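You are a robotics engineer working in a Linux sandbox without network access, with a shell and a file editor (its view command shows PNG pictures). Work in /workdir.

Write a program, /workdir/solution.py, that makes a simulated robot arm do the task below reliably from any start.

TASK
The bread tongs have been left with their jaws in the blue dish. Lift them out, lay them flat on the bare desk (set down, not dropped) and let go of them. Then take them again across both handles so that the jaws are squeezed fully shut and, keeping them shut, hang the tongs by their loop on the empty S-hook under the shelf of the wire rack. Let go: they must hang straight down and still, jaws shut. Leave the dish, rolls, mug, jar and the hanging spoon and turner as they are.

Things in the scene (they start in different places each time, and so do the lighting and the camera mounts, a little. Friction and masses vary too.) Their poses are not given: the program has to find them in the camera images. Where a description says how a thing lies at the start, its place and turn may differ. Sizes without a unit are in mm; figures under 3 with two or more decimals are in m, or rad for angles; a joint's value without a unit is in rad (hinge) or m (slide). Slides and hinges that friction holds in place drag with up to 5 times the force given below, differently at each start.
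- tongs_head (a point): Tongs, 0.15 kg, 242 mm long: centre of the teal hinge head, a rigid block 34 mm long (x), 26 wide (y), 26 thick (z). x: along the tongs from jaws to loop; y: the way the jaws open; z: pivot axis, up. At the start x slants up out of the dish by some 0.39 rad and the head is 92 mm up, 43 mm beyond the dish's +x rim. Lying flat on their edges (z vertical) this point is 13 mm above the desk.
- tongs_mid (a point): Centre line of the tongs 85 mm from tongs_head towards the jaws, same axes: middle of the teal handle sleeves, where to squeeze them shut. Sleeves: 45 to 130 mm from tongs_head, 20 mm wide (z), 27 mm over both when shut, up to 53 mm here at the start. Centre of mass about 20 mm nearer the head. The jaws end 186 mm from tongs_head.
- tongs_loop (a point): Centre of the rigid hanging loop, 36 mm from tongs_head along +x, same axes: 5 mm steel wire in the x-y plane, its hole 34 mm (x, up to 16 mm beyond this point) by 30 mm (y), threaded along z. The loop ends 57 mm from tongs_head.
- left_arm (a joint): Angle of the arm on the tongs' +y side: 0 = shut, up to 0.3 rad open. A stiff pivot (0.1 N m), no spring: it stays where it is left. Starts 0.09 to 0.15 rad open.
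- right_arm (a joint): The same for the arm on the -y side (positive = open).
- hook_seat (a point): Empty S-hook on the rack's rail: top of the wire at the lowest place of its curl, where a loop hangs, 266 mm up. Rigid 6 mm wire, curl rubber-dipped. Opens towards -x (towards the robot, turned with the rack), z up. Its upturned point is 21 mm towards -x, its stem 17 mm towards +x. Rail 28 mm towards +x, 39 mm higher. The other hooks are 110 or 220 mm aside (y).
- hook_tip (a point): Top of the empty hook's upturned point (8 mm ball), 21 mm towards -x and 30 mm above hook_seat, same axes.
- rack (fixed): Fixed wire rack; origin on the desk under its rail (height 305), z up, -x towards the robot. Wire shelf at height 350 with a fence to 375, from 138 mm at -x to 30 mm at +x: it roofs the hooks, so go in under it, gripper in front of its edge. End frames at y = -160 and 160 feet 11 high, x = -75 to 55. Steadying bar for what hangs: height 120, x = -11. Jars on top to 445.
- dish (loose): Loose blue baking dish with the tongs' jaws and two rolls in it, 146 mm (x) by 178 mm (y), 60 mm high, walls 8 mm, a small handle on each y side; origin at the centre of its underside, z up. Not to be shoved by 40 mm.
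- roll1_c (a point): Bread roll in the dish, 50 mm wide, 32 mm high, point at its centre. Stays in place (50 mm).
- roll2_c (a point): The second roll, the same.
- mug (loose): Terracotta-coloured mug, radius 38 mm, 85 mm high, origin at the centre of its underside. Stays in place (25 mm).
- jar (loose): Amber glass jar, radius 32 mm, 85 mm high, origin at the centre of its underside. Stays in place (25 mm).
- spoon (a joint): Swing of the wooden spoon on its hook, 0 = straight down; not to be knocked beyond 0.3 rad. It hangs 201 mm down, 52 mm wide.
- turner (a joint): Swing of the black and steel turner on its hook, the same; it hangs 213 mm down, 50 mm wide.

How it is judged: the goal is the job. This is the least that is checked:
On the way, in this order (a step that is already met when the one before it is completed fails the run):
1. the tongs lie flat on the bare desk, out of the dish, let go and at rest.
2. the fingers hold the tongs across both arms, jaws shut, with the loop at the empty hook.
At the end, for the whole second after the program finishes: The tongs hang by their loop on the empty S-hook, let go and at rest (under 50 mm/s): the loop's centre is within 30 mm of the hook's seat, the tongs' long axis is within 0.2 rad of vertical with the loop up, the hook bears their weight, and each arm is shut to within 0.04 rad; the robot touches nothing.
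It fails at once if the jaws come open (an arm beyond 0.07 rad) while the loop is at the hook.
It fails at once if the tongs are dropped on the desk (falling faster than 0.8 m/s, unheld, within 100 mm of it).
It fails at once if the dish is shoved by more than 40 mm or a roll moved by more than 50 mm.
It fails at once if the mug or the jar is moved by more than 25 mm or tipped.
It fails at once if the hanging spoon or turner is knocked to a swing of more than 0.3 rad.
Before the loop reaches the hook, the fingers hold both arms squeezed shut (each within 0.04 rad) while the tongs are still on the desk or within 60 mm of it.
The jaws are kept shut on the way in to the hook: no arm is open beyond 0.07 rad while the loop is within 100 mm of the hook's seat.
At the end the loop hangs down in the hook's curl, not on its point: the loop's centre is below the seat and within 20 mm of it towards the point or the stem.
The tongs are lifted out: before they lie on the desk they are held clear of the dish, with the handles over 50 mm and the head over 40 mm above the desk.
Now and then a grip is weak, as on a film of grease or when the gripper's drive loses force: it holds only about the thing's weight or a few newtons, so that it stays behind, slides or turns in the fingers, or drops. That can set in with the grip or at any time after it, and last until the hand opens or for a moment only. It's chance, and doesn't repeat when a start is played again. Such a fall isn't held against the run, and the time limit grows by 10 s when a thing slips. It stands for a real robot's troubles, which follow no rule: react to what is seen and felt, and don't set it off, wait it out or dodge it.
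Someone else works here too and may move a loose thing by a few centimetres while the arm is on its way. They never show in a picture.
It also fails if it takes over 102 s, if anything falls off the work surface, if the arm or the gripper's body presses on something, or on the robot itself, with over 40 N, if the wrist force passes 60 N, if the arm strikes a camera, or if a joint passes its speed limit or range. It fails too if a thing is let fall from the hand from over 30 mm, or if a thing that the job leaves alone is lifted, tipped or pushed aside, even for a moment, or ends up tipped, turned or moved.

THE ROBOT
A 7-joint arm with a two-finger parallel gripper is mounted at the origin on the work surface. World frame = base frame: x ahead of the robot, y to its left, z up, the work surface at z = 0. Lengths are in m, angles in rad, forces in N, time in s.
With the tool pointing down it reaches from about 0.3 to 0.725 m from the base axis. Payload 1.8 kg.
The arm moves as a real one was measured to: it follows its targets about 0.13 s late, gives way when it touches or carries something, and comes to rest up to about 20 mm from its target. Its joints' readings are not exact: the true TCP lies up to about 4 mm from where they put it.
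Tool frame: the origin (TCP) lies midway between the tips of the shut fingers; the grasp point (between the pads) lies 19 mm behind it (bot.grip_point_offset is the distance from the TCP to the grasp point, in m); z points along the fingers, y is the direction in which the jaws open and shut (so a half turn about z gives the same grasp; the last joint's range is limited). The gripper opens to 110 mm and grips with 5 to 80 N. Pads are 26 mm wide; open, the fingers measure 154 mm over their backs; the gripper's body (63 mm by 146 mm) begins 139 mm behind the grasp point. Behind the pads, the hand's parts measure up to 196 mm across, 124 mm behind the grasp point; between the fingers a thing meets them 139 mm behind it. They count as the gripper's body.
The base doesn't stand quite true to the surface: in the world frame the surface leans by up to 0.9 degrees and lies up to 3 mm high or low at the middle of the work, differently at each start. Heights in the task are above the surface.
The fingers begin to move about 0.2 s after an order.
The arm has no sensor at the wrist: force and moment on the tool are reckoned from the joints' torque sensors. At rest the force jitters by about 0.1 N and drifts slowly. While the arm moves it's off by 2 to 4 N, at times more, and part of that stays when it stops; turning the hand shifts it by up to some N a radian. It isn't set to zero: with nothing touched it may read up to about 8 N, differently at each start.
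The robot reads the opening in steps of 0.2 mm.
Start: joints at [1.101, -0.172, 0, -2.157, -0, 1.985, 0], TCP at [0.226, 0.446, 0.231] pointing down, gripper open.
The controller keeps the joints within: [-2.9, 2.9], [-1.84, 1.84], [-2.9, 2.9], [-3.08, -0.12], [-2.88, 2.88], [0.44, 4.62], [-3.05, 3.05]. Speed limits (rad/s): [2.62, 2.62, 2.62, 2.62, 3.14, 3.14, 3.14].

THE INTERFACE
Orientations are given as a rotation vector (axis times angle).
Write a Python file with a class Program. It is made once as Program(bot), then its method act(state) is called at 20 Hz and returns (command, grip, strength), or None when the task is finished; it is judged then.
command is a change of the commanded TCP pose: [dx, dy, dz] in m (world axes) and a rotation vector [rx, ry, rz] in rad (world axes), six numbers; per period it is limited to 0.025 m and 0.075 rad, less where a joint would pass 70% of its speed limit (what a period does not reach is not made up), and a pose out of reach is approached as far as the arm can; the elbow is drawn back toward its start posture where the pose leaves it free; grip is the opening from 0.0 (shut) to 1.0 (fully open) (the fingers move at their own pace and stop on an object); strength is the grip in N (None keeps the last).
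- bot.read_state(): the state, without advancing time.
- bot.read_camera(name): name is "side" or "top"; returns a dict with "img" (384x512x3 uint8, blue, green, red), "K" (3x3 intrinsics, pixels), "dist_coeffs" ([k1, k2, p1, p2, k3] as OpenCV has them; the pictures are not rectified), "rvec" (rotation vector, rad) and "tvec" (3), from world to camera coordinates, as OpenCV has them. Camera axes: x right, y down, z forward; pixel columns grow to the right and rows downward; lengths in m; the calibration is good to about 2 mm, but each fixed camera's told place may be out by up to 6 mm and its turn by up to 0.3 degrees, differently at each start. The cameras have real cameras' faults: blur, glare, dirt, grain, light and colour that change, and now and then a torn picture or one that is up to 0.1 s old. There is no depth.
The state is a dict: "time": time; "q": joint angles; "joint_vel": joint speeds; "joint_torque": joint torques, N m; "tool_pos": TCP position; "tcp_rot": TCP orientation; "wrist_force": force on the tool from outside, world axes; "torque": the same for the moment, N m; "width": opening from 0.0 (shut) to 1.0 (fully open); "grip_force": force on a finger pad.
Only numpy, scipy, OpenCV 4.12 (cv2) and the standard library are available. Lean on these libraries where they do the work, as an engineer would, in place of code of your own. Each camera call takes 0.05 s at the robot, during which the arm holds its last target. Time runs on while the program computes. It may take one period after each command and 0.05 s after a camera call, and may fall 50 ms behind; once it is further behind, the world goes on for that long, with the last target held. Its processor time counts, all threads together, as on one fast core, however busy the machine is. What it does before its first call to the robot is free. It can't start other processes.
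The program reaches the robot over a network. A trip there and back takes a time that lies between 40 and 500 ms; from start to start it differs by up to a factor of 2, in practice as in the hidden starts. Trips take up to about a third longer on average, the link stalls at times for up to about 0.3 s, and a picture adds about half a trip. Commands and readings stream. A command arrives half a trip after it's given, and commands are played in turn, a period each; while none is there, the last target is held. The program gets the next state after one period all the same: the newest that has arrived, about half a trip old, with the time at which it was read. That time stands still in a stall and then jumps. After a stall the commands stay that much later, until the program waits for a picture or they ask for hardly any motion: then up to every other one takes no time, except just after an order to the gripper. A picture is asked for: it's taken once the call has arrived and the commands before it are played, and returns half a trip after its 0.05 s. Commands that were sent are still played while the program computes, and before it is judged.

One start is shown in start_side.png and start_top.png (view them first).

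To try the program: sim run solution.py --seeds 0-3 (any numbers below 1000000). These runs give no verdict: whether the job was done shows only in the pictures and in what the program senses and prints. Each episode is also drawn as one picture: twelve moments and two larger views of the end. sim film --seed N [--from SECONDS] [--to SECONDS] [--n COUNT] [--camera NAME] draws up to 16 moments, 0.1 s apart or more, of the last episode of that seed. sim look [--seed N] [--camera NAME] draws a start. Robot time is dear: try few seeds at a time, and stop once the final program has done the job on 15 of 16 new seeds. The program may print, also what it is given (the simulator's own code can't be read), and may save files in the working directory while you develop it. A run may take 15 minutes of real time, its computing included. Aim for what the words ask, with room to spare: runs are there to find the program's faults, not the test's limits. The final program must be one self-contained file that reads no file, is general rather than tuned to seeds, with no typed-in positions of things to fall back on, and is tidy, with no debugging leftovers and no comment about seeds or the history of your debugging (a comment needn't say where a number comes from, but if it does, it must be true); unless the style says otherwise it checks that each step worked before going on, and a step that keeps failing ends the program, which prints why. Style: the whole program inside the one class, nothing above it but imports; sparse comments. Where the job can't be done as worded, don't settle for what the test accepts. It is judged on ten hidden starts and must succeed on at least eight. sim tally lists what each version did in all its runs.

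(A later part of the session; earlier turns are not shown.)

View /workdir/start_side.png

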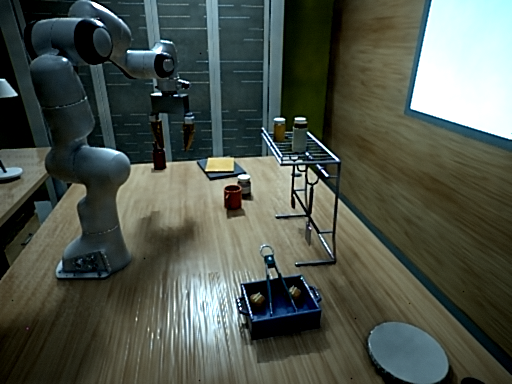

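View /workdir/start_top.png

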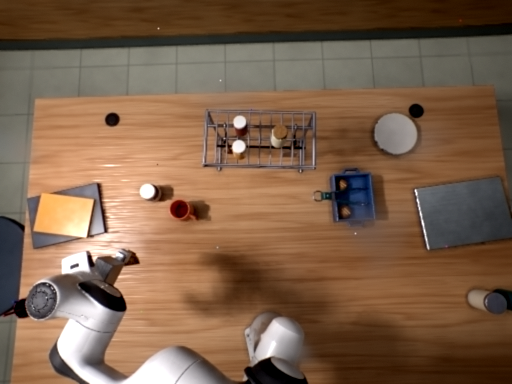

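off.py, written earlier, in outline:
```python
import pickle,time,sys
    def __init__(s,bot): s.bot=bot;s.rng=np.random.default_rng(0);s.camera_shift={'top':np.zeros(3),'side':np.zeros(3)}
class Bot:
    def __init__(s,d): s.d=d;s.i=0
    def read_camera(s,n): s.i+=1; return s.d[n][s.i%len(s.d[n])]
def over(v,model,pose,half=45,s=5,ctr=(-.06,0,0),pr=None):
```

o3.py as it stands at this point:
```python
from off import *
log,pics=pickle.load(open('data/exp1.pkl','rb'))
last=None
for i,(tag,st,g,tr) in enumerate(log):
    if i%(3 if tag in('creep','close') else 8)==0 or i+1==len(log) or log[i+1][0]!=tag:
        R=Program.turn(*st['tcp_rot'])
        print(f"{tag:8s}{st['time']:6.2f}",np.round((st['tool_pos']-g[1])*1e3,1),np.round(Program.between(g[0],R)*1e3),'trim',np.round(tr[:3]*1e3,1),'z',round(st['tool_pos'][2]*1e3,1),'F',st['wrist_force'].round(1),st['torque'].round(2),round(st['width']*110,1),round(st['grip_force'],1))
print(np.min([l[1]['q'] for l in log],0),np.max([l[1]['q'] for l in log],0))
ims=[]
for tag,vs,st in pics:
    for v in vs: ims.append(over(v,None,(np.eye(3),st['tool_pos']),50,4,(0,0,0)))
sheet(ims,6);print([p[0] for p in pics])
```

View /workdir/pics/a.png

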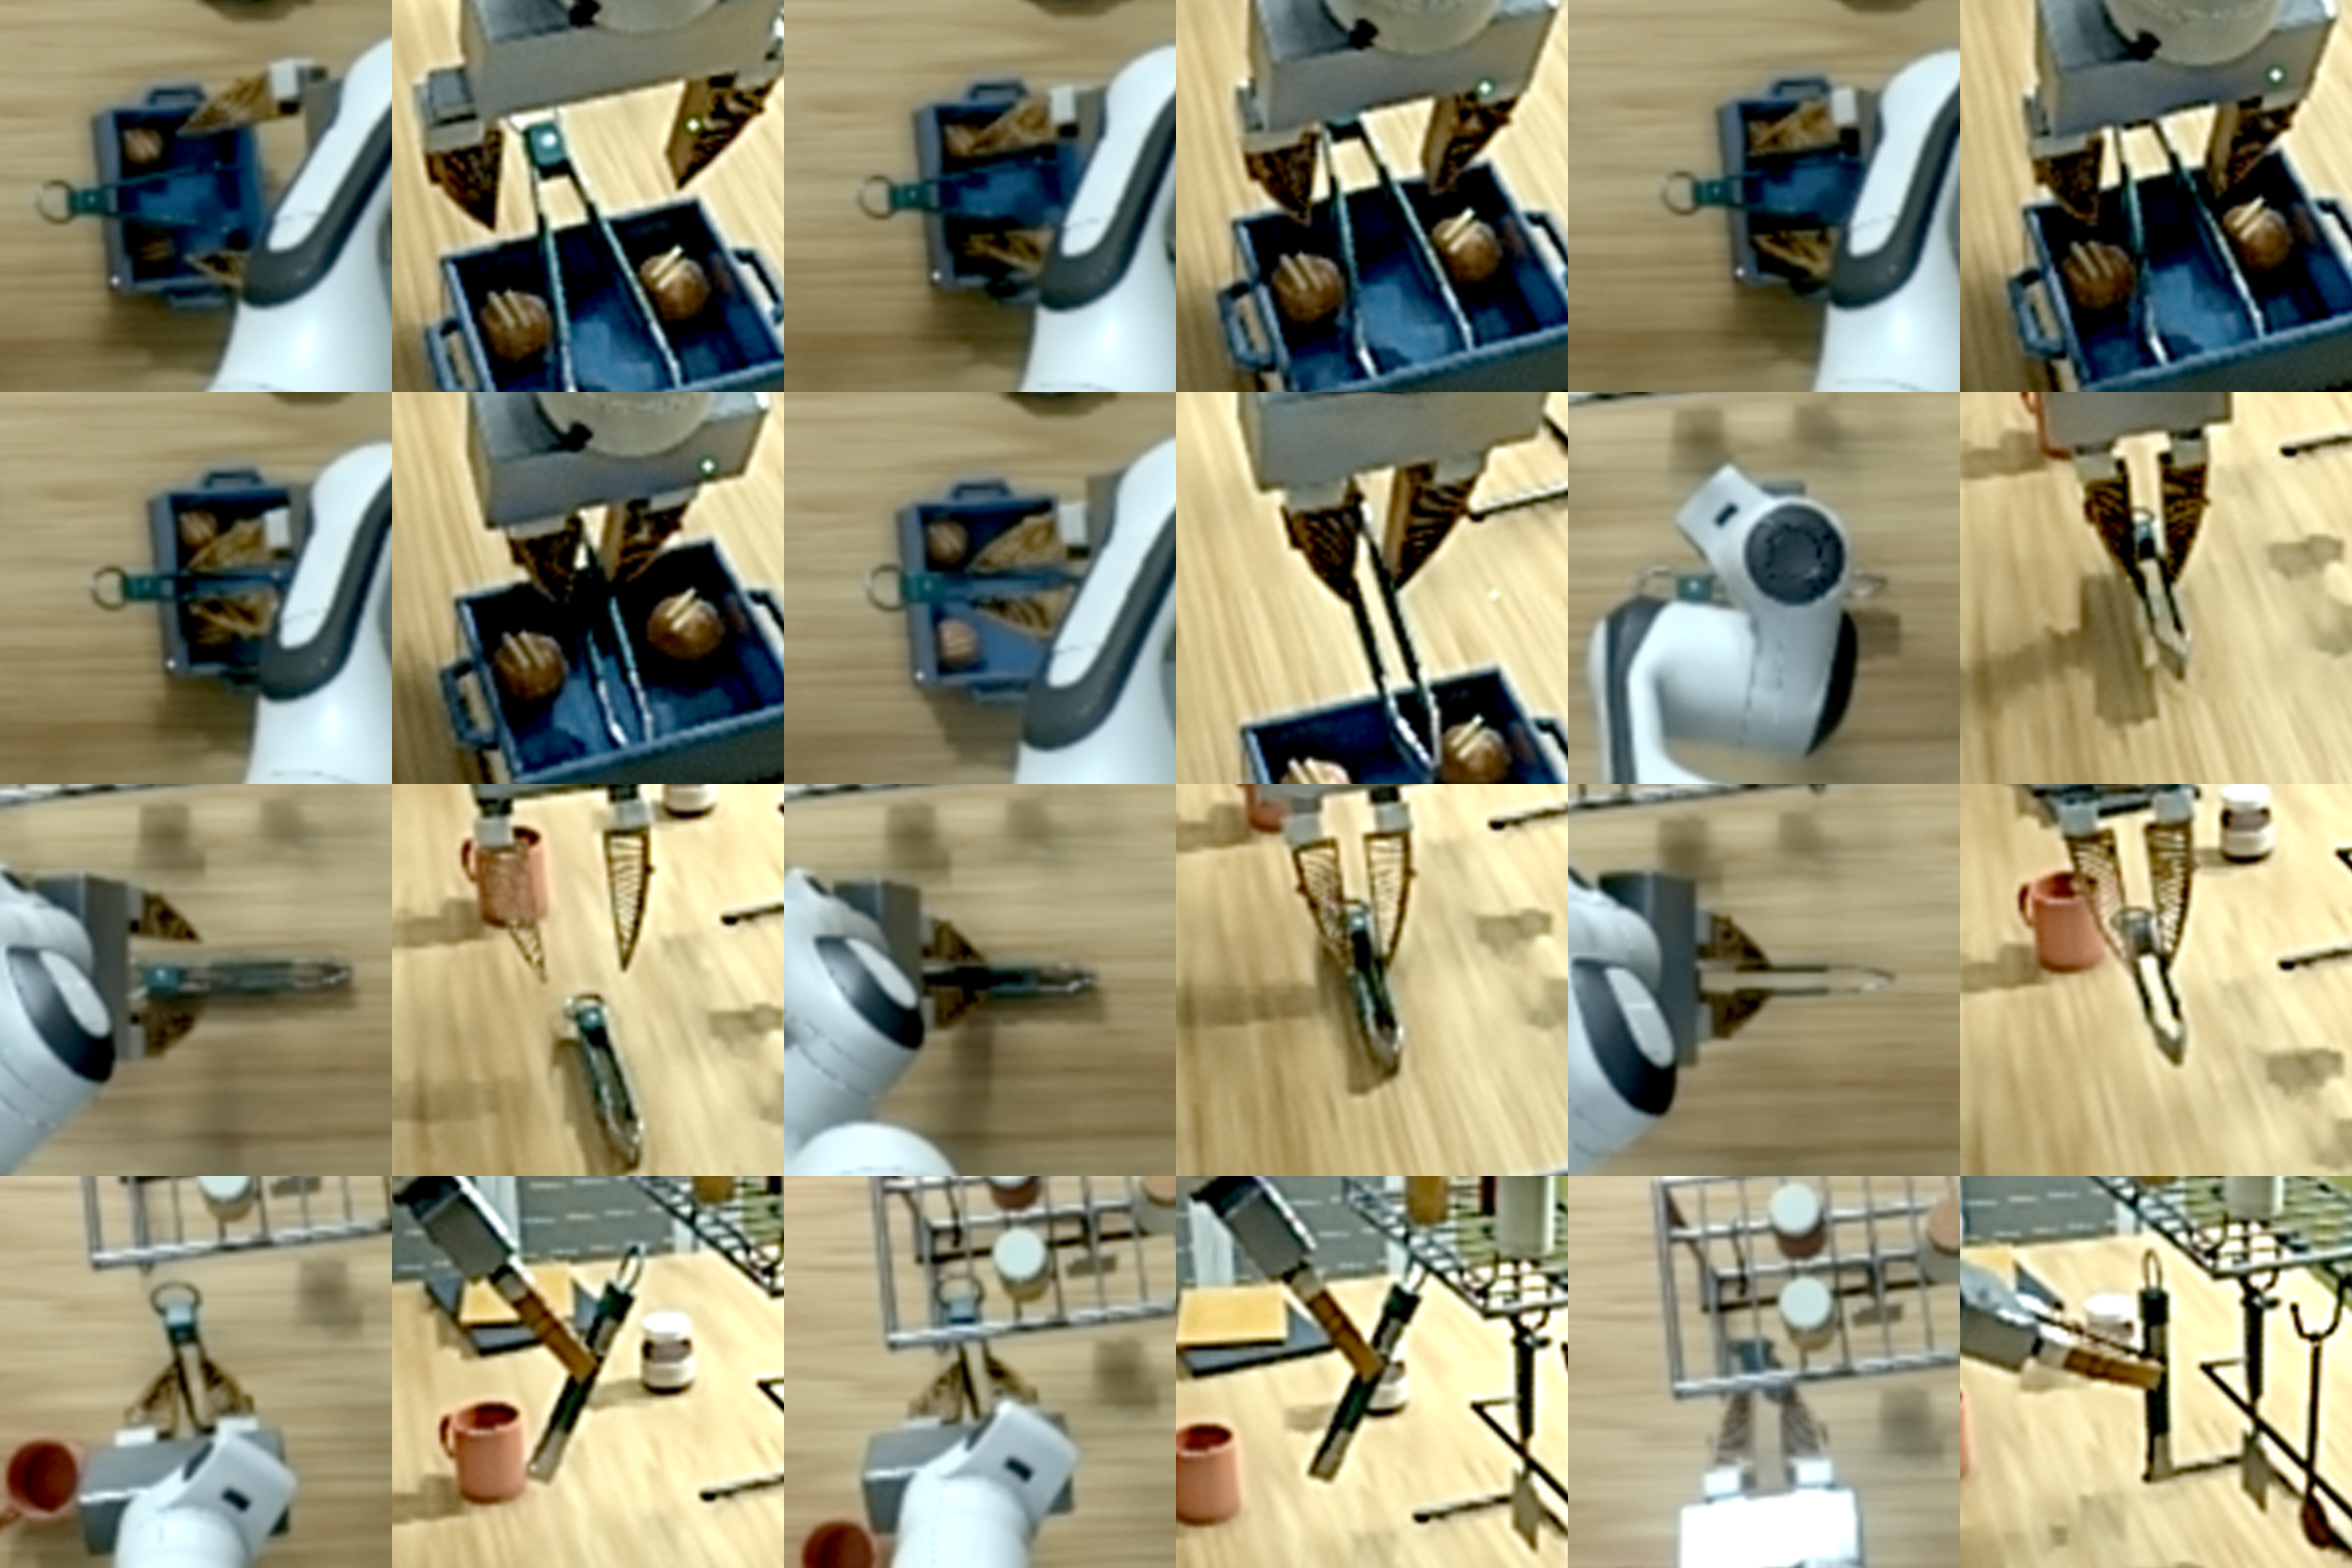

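```bash
cd /workdir; cat > o4.py <<'E'
from off import *
log,pics=pickle.load(open('data/exp1.pkl','rb'))
for i,(tag,st,g,tr) in enumerate(log):
    if i%25==0: print(tag,round(st['time'],1),st['q'].round(2))
p=Program(None);m=p.tongs_model(0);F=np.diag([1.,-1,-1]);ims=[]
g1=(F,np.array([-.067,0,-.005]));g2=p.compose((p.turn(0,.5,0)@F,np.array([-.07,0,0])),(np.eye(3),np.array([0,0,.002])))
for tag,vs,st in pics:
    if tag not in('lifted','hover2','lifted2','stage','front','upright'):continue
    tcp=(p.turn(*st['tcp_rot']),st['tool_pos'])
    e=p.compose(tcp,p.inverse(g1 if tag=='lifted' else g2))
    if tag=='hover2': e=(p.heading(np.pi/2),np.array([.394,.02,.013]))
    for k in range(3):
        pose,sc=p.fit(vs,m,e,(.004,.004,.004,.01,.04,.01),(-.067,0,0),256,12)
        print(tag,round(sc,3),(pose[1]-e[1])*1e3,e[0].T@p.between(e[0],pose[0]),[round(float(p.match(v,p.probes(v,m,pose),pose[0][None],pose[1][None]).mean()),2) for v in vs])
    ims+=[over(v,m,pose,48,5) for v in vs]
sheet(ims,4)
E
python3 o4.py
```

View /workdir/pics/a.png

```text
up 0.0 [ 1.1  -0.17 -0.   -2.16  0.    1.99 -0.  ]
mid 3.5 [ 0.93 -0.35 -0.17 -2.16 -0.04  1.81 -0.3 ]
hover 4.7 [ 0.39 -0.58 -0.26 -2.33 -0.13  1.76  0.08]
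hover 6.0 [ 0.19 -0.57 -0.45 -2.41 -0.13  1.92 -0.55]
hover 7.2 [-0.13  0.27 -0.75 -1.88  0.44  1.83 -2.37]
rest 8.5 [-0.61  0.55 -0.35 -1.49  0.42  1.67 -2.65]
trim 9.7 [-0.75  0.53 -0.17 -1.48  0.32  1.67 -2.58]
down 11.4 [-0.83  0.53 -0.06 -1.51  0.28  1.73 -2.55]
trim 12.7 [-0.86  0.53  0.   -1.59  0.26  1.81 -2.55]
creep 14.3 [-0.88  0.52  0.03 -1.62  0.25  1.83 -2.54]
creep 15.6 [-0.9   0.52  0.05 -1.64  0.24  1.85 -2.54]
creep 16.9 [-0.9   0.52  0.06 -1.66  0.24  1.87 -2.54]
rest 18.1 [-0.9   0.52  0.06 -1.67  0.24  1.89 -2.53]
close 19.8 [-0.9   0.52  0.07 -1.68  0.23  1.89 -2.53]
lift 21.5 [-0.9   0.52  0.07 -1.68  0.23  1.89 -2.53]
rest 22.7 [-0.91  0.4   0.07 -1.59  0.23  1.71 -2.49]
carry 24.4 [-0.87  0.25  0.11 -1.81  0.22  1.82 -2.43]
lower 25.7 [-0.5  -0.39  0.36 -2.61  0.2   2.19 -1.86]
lower 26.9 [-0.39 -0.27  0.29 -2.74  0.11  2.46 -1.76]
trim 28.2 [-0.31 -0.18  0.2  -2.75  0.06  2.56 -1.72]
creep 29.9 [-0.25 -0.15  0.14 -2.75  0.04  2.6  -1.72]
creep 31.1 [-0.21 -0.11  0.1  -2.75  0.02  2.63 -1.71]
creep 32.4 [-0.19 -0.1   0.07 -2.75  0.01  2.66 -1.7 ]
rest 33.6 [-0.17 -0.09  0.05 -2.75  0.01  2.67 -1.69]
up 34.9 [-0.16 -0.07  0.04 -2.75  0.    2.69 -1.69]
tilt 36.1 [-0.15 -0.29  0.03 -2.69  0.    2.42 -1.69]
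rest 37.4 [-0.09 -0.2   0.4  -2.64 -0.51  2.25 -0.91]
trim 38.6 [ 0.01 -0.18  0.3  -2.61 -0.54  2.22 -0.89]
down 40.3 [ 0.05 -0.09  0.2  -2.62 -0.64  2.26 -0.83]
rest 41.6 [ 0.07  0.01  0.11 -2.63 -0.76  2.36 -0.76]
close 42.8 [ 0.11  0.01  0.07 -2.64 -0.77  2.38 -0.75]
lift 44.5 [ 0.13  0.01  0.05 -2.64 -0.77  2.38 -0.75]
rest 45.8 [ 0.17 -0.32  0.05 -2.59 -0.57  2.08 -1.  ]
stage 47.4 [ 0.16 -0.35  0.06 -2.57 -0.44  2.1  -0.92]
stage 48.7 [ 0.14 -0.58  0.09 -2.79 -0.07  2.51 -0.29]
rest 49.9 [ 0.12 -0.68  0.28 -2.98  0.07  2.83  0.19]
trim 51.2 [ 0.12 -0.73  0.28 -2.99  0.09  2.83  0.2 ]
in 52.9 [ 0.11 -0.73  0.28 -2.98  0.1   2.83  0.2 ]
rest 54.1 [ 0.05 -0.53  0.28 -2.83  0.07  2.87  0.2 ]
trim 55.4 [ 0.06 -0.52  0.26 -2.82  0.01  2.87  0.22]
upright 57.1 [ 0.08 -0.47  0.23 -2.79 -0.04  2.88  0.24]
upright 58.3 [-0.18 -0.39  0.48 -2.89 -0.16  3.27  0.39]
upright 59.6 [-1.49 -0.28  1.89 -2.94  0.13  3.99  0.32]
rest 60.8 [-1.59 -0.47  1.99 -2.92  0.08  4.08  0.49]
trim 62.1 [-1.59 -0.52  1.97 -2.92  0.04  4.11  0.54]
lifted 0.38 [ -0.466  -8.495 -20.954] [-0.     0.119  0.002] [0.36, 0.39]
lifted 0.383 [ -0.124  -7.56  -21.925] [-0.001  0.127  0.001] [0.37, 0.39]
lifted 0.379 [ -0.886  -4.222 -13.488] [0.001 0.004 0.012] [0.38, 0.37]
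hover2 0.337 [-0.575 -3.602 -1.654] [-0.001 -0.077 -0.02 ] [0.24, 0.47]
hover2 0.338 [-0.664 -3.346 -1.917] [-0.028 -0.083 -0.02 ] [0.24, 0.47]
hover2 0.339 [-0.66  -3.576 -1.653] [-0.005 -0.08  -0.019] [0.24, 0.47]
lifted2 0.392 [  0.896   2.03  -17.853] [ 0.004  0.069 -0.01 ] [0.29, 0.53]
lifted2 0.392 [ -0.133   2.809 -15.844] [-0.017  0.052 -0.002] [0.29, 0.54]
lifted2 0.392 [  0.914   2.139 -17.754] [-0.002  0.067 -0.009] [0.29, 0.53]
stage 0.509 [-1.173  1.155 -0.031] [-0.032  0.005  0.008] [0.5, 0.51]
stage 0.51 [-1.143  1.397  0.131] [-0.03   0.006  0.011] [0.5, 0.51]
stage 0.51 [-1.281  1.538 -0.151] [-0.038  0.007  0.012] [0.5, 0.51]
front 0.439 [0.414 0.964 3.007] [-0.05   0.001  0.012] [0.41, 0.47]
front 0.433 [0.443 0.929 2.815] [-0.025  0.001  0.009] [0.41, 0.46]
front 0.438 [0.376 1.041 2.748] [-0.051  0.005  0.021] [0.41, 0.47]
upright 0.462 [ 2.098 -0.742 -4.767] [0.004 0.011 0.033] [0.38, 0.57]
upright 0.465 [ 2.179 -0.322 -5.007] [0.006 0.013 0.039] [0.38, 0.57]
upright 0.464 [ 2.074 -0.619 -4.912] [0.001 0.013 0.04 ] [0.38, 0.57]
```

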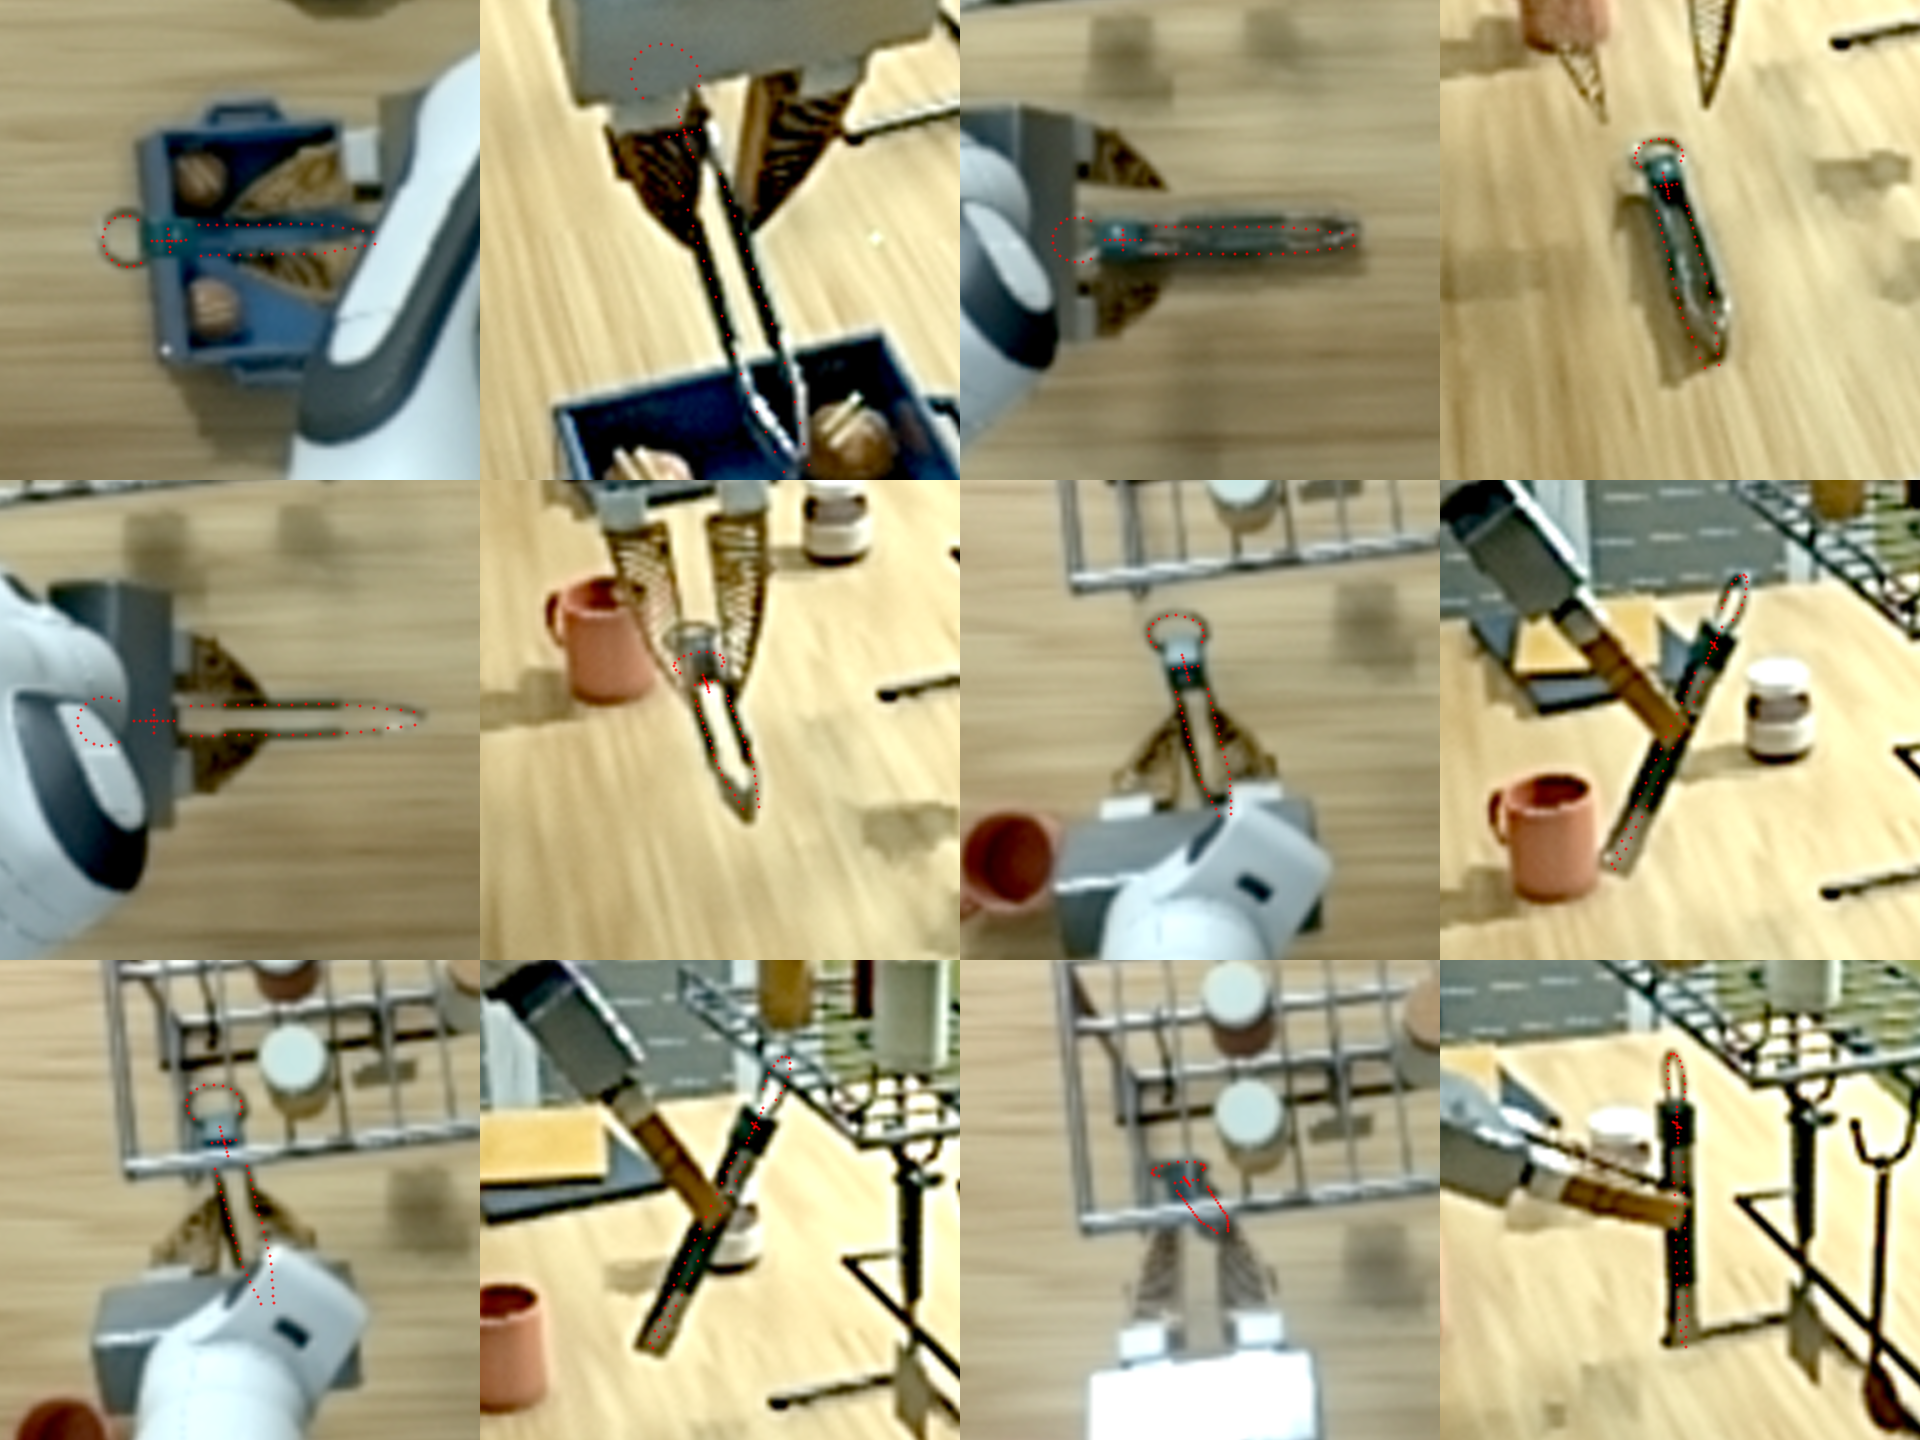

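```bash
cd /workdir; cat > o5.py <<'E'
from off import *
true=np.array([[439.5,-317.6,87],[393,-243,88],[397,-329,85],[496,-266,91],[469,-312,89],[443,-268,83],[437,-244,95],[445,-178,86],[402,-289,91],[451,-268,93],[396,-275,93],[463,-220,84],[406,-203,93],[424,-277,92]])/1e3
V=[]
for i in range(14):
    p=Program(Bot(pickle.load(open(f'data/s{i}.pkl','rb'))));T,S=p.look('top',1),p.look('side',1);p.find_rack(T,S);V.append((T,S))
def A(view,k=25,w=0,op=0):
    around = cv2.medianBlur((view["log"] * 45).astype(np.uint8), k) / np.float32(45)
    blue, green, red = cv2.split(cv2.GaussianBlur(around - view["log"], (0, 0), 1))
    cool=red-green-w*np.maximum(green-blue,0)
    m=np.sqrt(np.clip(red, 0, 1) * np.clip(cool, 0, 0.5))
    m=cv2.GaussianBlur(m, (0, 0), 1.5)
    return np.maximum(m-op*cv2.blur(m,(21,21)),0)
for k,w,op in((25,0,0),(25,0,1),(25,.5,0),(25,.5,1),(25,1,1),(19,.5,1),(19,0,1),(25,.5,2),(35,.5,1.5),(19,.5,2)):
    p.teal_blobs=lambda v:A(v,k,w,op);r=[]
    for (T,S),t in zip(V,true):
        hs=p.spot_heads([T,S],np.arange(.013,.11,.008),40);d=np.linalg.norm(hs-t,axis=1);r.append((int(np.argmin(d)),int(d.min()*1e3)))
    print(k,w,op,[a for a,b in r],[b for a,b in r])
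E
python3 o5.py
```

```text
25 0 0 [0, 0, 0, 0, 0, 1, 0, 0, 4, 3, 0, 5, 29, 0] [3, 4, 9, 9, 9, 8, 4, 2, 10, 9, 6, 9, 12, 7]
25 0 1 [0, 0, 0, 0, 0, 0, 0, 0, 7, 0, 0, 8, 28, 0] [3, 4, 9, 9, 9, 8, 4, 2, 10, 9, 6, 9, 10, 7]
25 0.5 0 [0, 0, 2, 0, 0, 0, 0, 0, 4, 1, 0, 0, 20, 0] [3, 4, 10, 9, 8, 8, 4, 2, 10, 9, 6, 5, 85, 7]
25 0.5 1 [0, 0, 4, 0, 0, 0, 0, 0, 0, 0, 0, 0, 23, 0] [3, 4, 10, 9, 8, 8, 4, 2, 11, 9, 6, 5, 85, 7]
25 1 1 [0, 0, 2, 0, 0, 0, 1, 0, 10, 0, 0, 0, 38, 0] [3, 4, 11, 9, 10, 4, 8, 2, 10, 9, 5, 9, 63, 7]
19 0.5 1 [0, 0, 0, 0, 0, 0, 0, 0, 5, 0, 0, 0, 23, 0] [3, 4, 9, 9, 8, 8, 4, 2, 10, 9, 6, 5, 10, 9]
19 0 1 [0, 0, 0, 0, 0, 0, 0, 0, 10, 0, 0, 0, 12, 0] [3, 4, 9, 9, 9, 8, 4, 2, 10, 9, 6, 10, 8, 8]
25 0.5 2 [0, 0, 3, 0, 0, 0, 0, 0, 0, 0, 0, 0, 35, 0] [3, 4, 8, 9, 8, 8, 4, 2, 11, 9, 6, 9, 12, 7]
35 0.5 1.5 [0, 0, 1, 0, 0, 0, 0, 0, 3, 0, 0, 0, 36, 0] [3, 4, 8, 9, 4, 4, 4, 2, 10, 9, 4, 9, 63, 7]
19 0.5 2 [0, 0, 0, 0, 0, 0, 0, 0, 0, 0, 0, 0, 14, 0] [12, 4, 9, 9, 8, 8, 4, 2, 11, 9, 6, 5, 8, 9]
```

```bash
cd /workdir; python3 - <<'E'
s=open('o5.py').read()
s=s.replace("w=0,op=0)","w=0,op=0,fl=0,cap=1)").replace("np.clip(red, 0, 1) * np.clip(cool, 0, 0.5)","np.clip(red, 0, cap) * (np.clip(cool, 0, 0.3)+fl)")
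s=s.replace("for k,w,op in((25,0,0),(25,0,1),(25,.5,0),(25,.5,1),(25,1,1),(19,.5,1),(19,0,1),(25,.5,2),(35,.5,1.5),(19,.5,2)):","import itertools\nfor k,w,op,fl,cap in itertools.product((21,),(0,.5),(1,2),(.05,.15),(.6,1)):").replace("A(v,k,w,op)","A(v,k,w,op,fl,cap)").replace("print(k,w,op,","print(k,w,op,fl,cap,")
open('o5.py','w').write(s)
E
python3 o5.py
```

```text
21 0 1 0.05 0.6 [8, 0, 0, 0, 0, 0, 0, 0, 10, 0, 0, 8, 10, 0] [12, 4, 9, 9, 8, 8, 4, 3, 10, 9, 5, 9, 8, 8]
21 0 1 0.05 1 [2, 0, 0, 0, 0, 0, 0, 0, 8, 14, 0, 7, 11, 0] [9, 4, 9, 9, 9, 8, 4, 2, 10, 11, 5, 9, 8, 8]
21 0 1 0.15 0.6 [1, 0, 4, 0, 0, 0, 0, 0, 0, 0, 0, 6, 7, 0] [10, 4, 8, 9, 9, 8, 4, 3, 7, 9, 5, 9, 8, 8]
21 0 1 0.15 1 [2, 0, 0, 0, 0, 0, 0, 0, 0, 8, 0, 0, 8, 0] [9, 4, 9, 9, 9, 8, 4, 2, 7, 8, 5, 5, 8, 8]
21 0 2 0.05 0.6 [13, 0, 4, 3, 5, 0, 3, 0, 25, 5, 0, 1, 9, 3] [11, 4, 9, 9, 8, 8, 4, 3, 10, 8, 9, 9, 8, 8]
21 0 2 0.05 1 [6, 0, 3, 1, 0, 0, 1, 0, 0, 19, 0, 0, 9, 0] [12, 4, 9, 9, 9, 8, 4, 2, 7, 11, 6, 10, 8, 8]
21 0 2 0.15 0.6 [26, 0, 13, 8, 7, 0, 5, 0, 6, 19, 20, 1, 5, 7] [11, 4, 8, 8, 8, 8, 9, 3, 7, 11, 9, 10, 8, 8]
21 0 2 0.15 1 [8, 0, 3, 3, 4, 0, 2, 0, 3, 3, 0, 1, 9, 1] [12, 4, 9, 6, 9, 8, 4, 2, 7, 11, 6, 5, 8, 8]
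21 0.5 1 0.05 0.6 [0, 0, 0, 0, 0, 0, 0, 0, 4, 0, 0, 0, 7, 0] [3, 4, 9, 9, 8, 8, 4, 3, 10, 9, 0, 9, 8, 7]
21 0.5 1 0.05 1 [0, 0, 0, 0, 0, 0, 0, 0, 4, 0, 0, 5, 3, 0] [3, 4, 9, 9, 8, 8, 4, 2, 10, 9, 6, 9, 9, 9]
21 0.5 1 0.15 0.6 [1, 0, 0, 0, 0, 0, 0, 0, 3, 0, 0, 0, 3, 0] [10, 4, 9, 9, 4, 8, 4, 3, 10, 9, 0, 9, 8, 9]
21 0.5 1 0.15 1 [0, 0, 0, 0, 0, 0, 0, 0, 3, 0, 0, 4, 5, 1] [12, 4, 9, 9, 8, 8, 4, 2, 10, 9, 6, 9, 7, 12]
21 0.5 2 0.05 0.6 [2, 0, 5, 1, 1, 0, 0, 0, 9, 0, 0, 0, 11, 0] [10, 4, 8, 9, 10, 8, 4, 3, 10, 9, 4, 9, 8, 7]
21 0.5 2 0.05 1 [2, 0, 0, 0, 0, 0, 0, 0, 9, 5, 0, 0, 1, 0] [9, 4, 9, 9, 4, 8, 4, 3, 10, 10, 4, 10, 9, 9]
21 0.5 2 0.15 0.6 [13, 0, 5, 2, 5, 0, 0, 0, 4, 0, 0, 0, 11, 0] [11, 4, 9, 8, 4, 8, 4, 3, 11, 9, 4, 9, 8, 9]
21 0.5 2 0.15 1 [4, 0, 2, 0, 3, 0, 0, 0, 1, 18, 0, 0, 3, 1] [10, 4, 9, 8, 4, 8, 4, 2, 11, 11, 6, 10, 2, 12]
```

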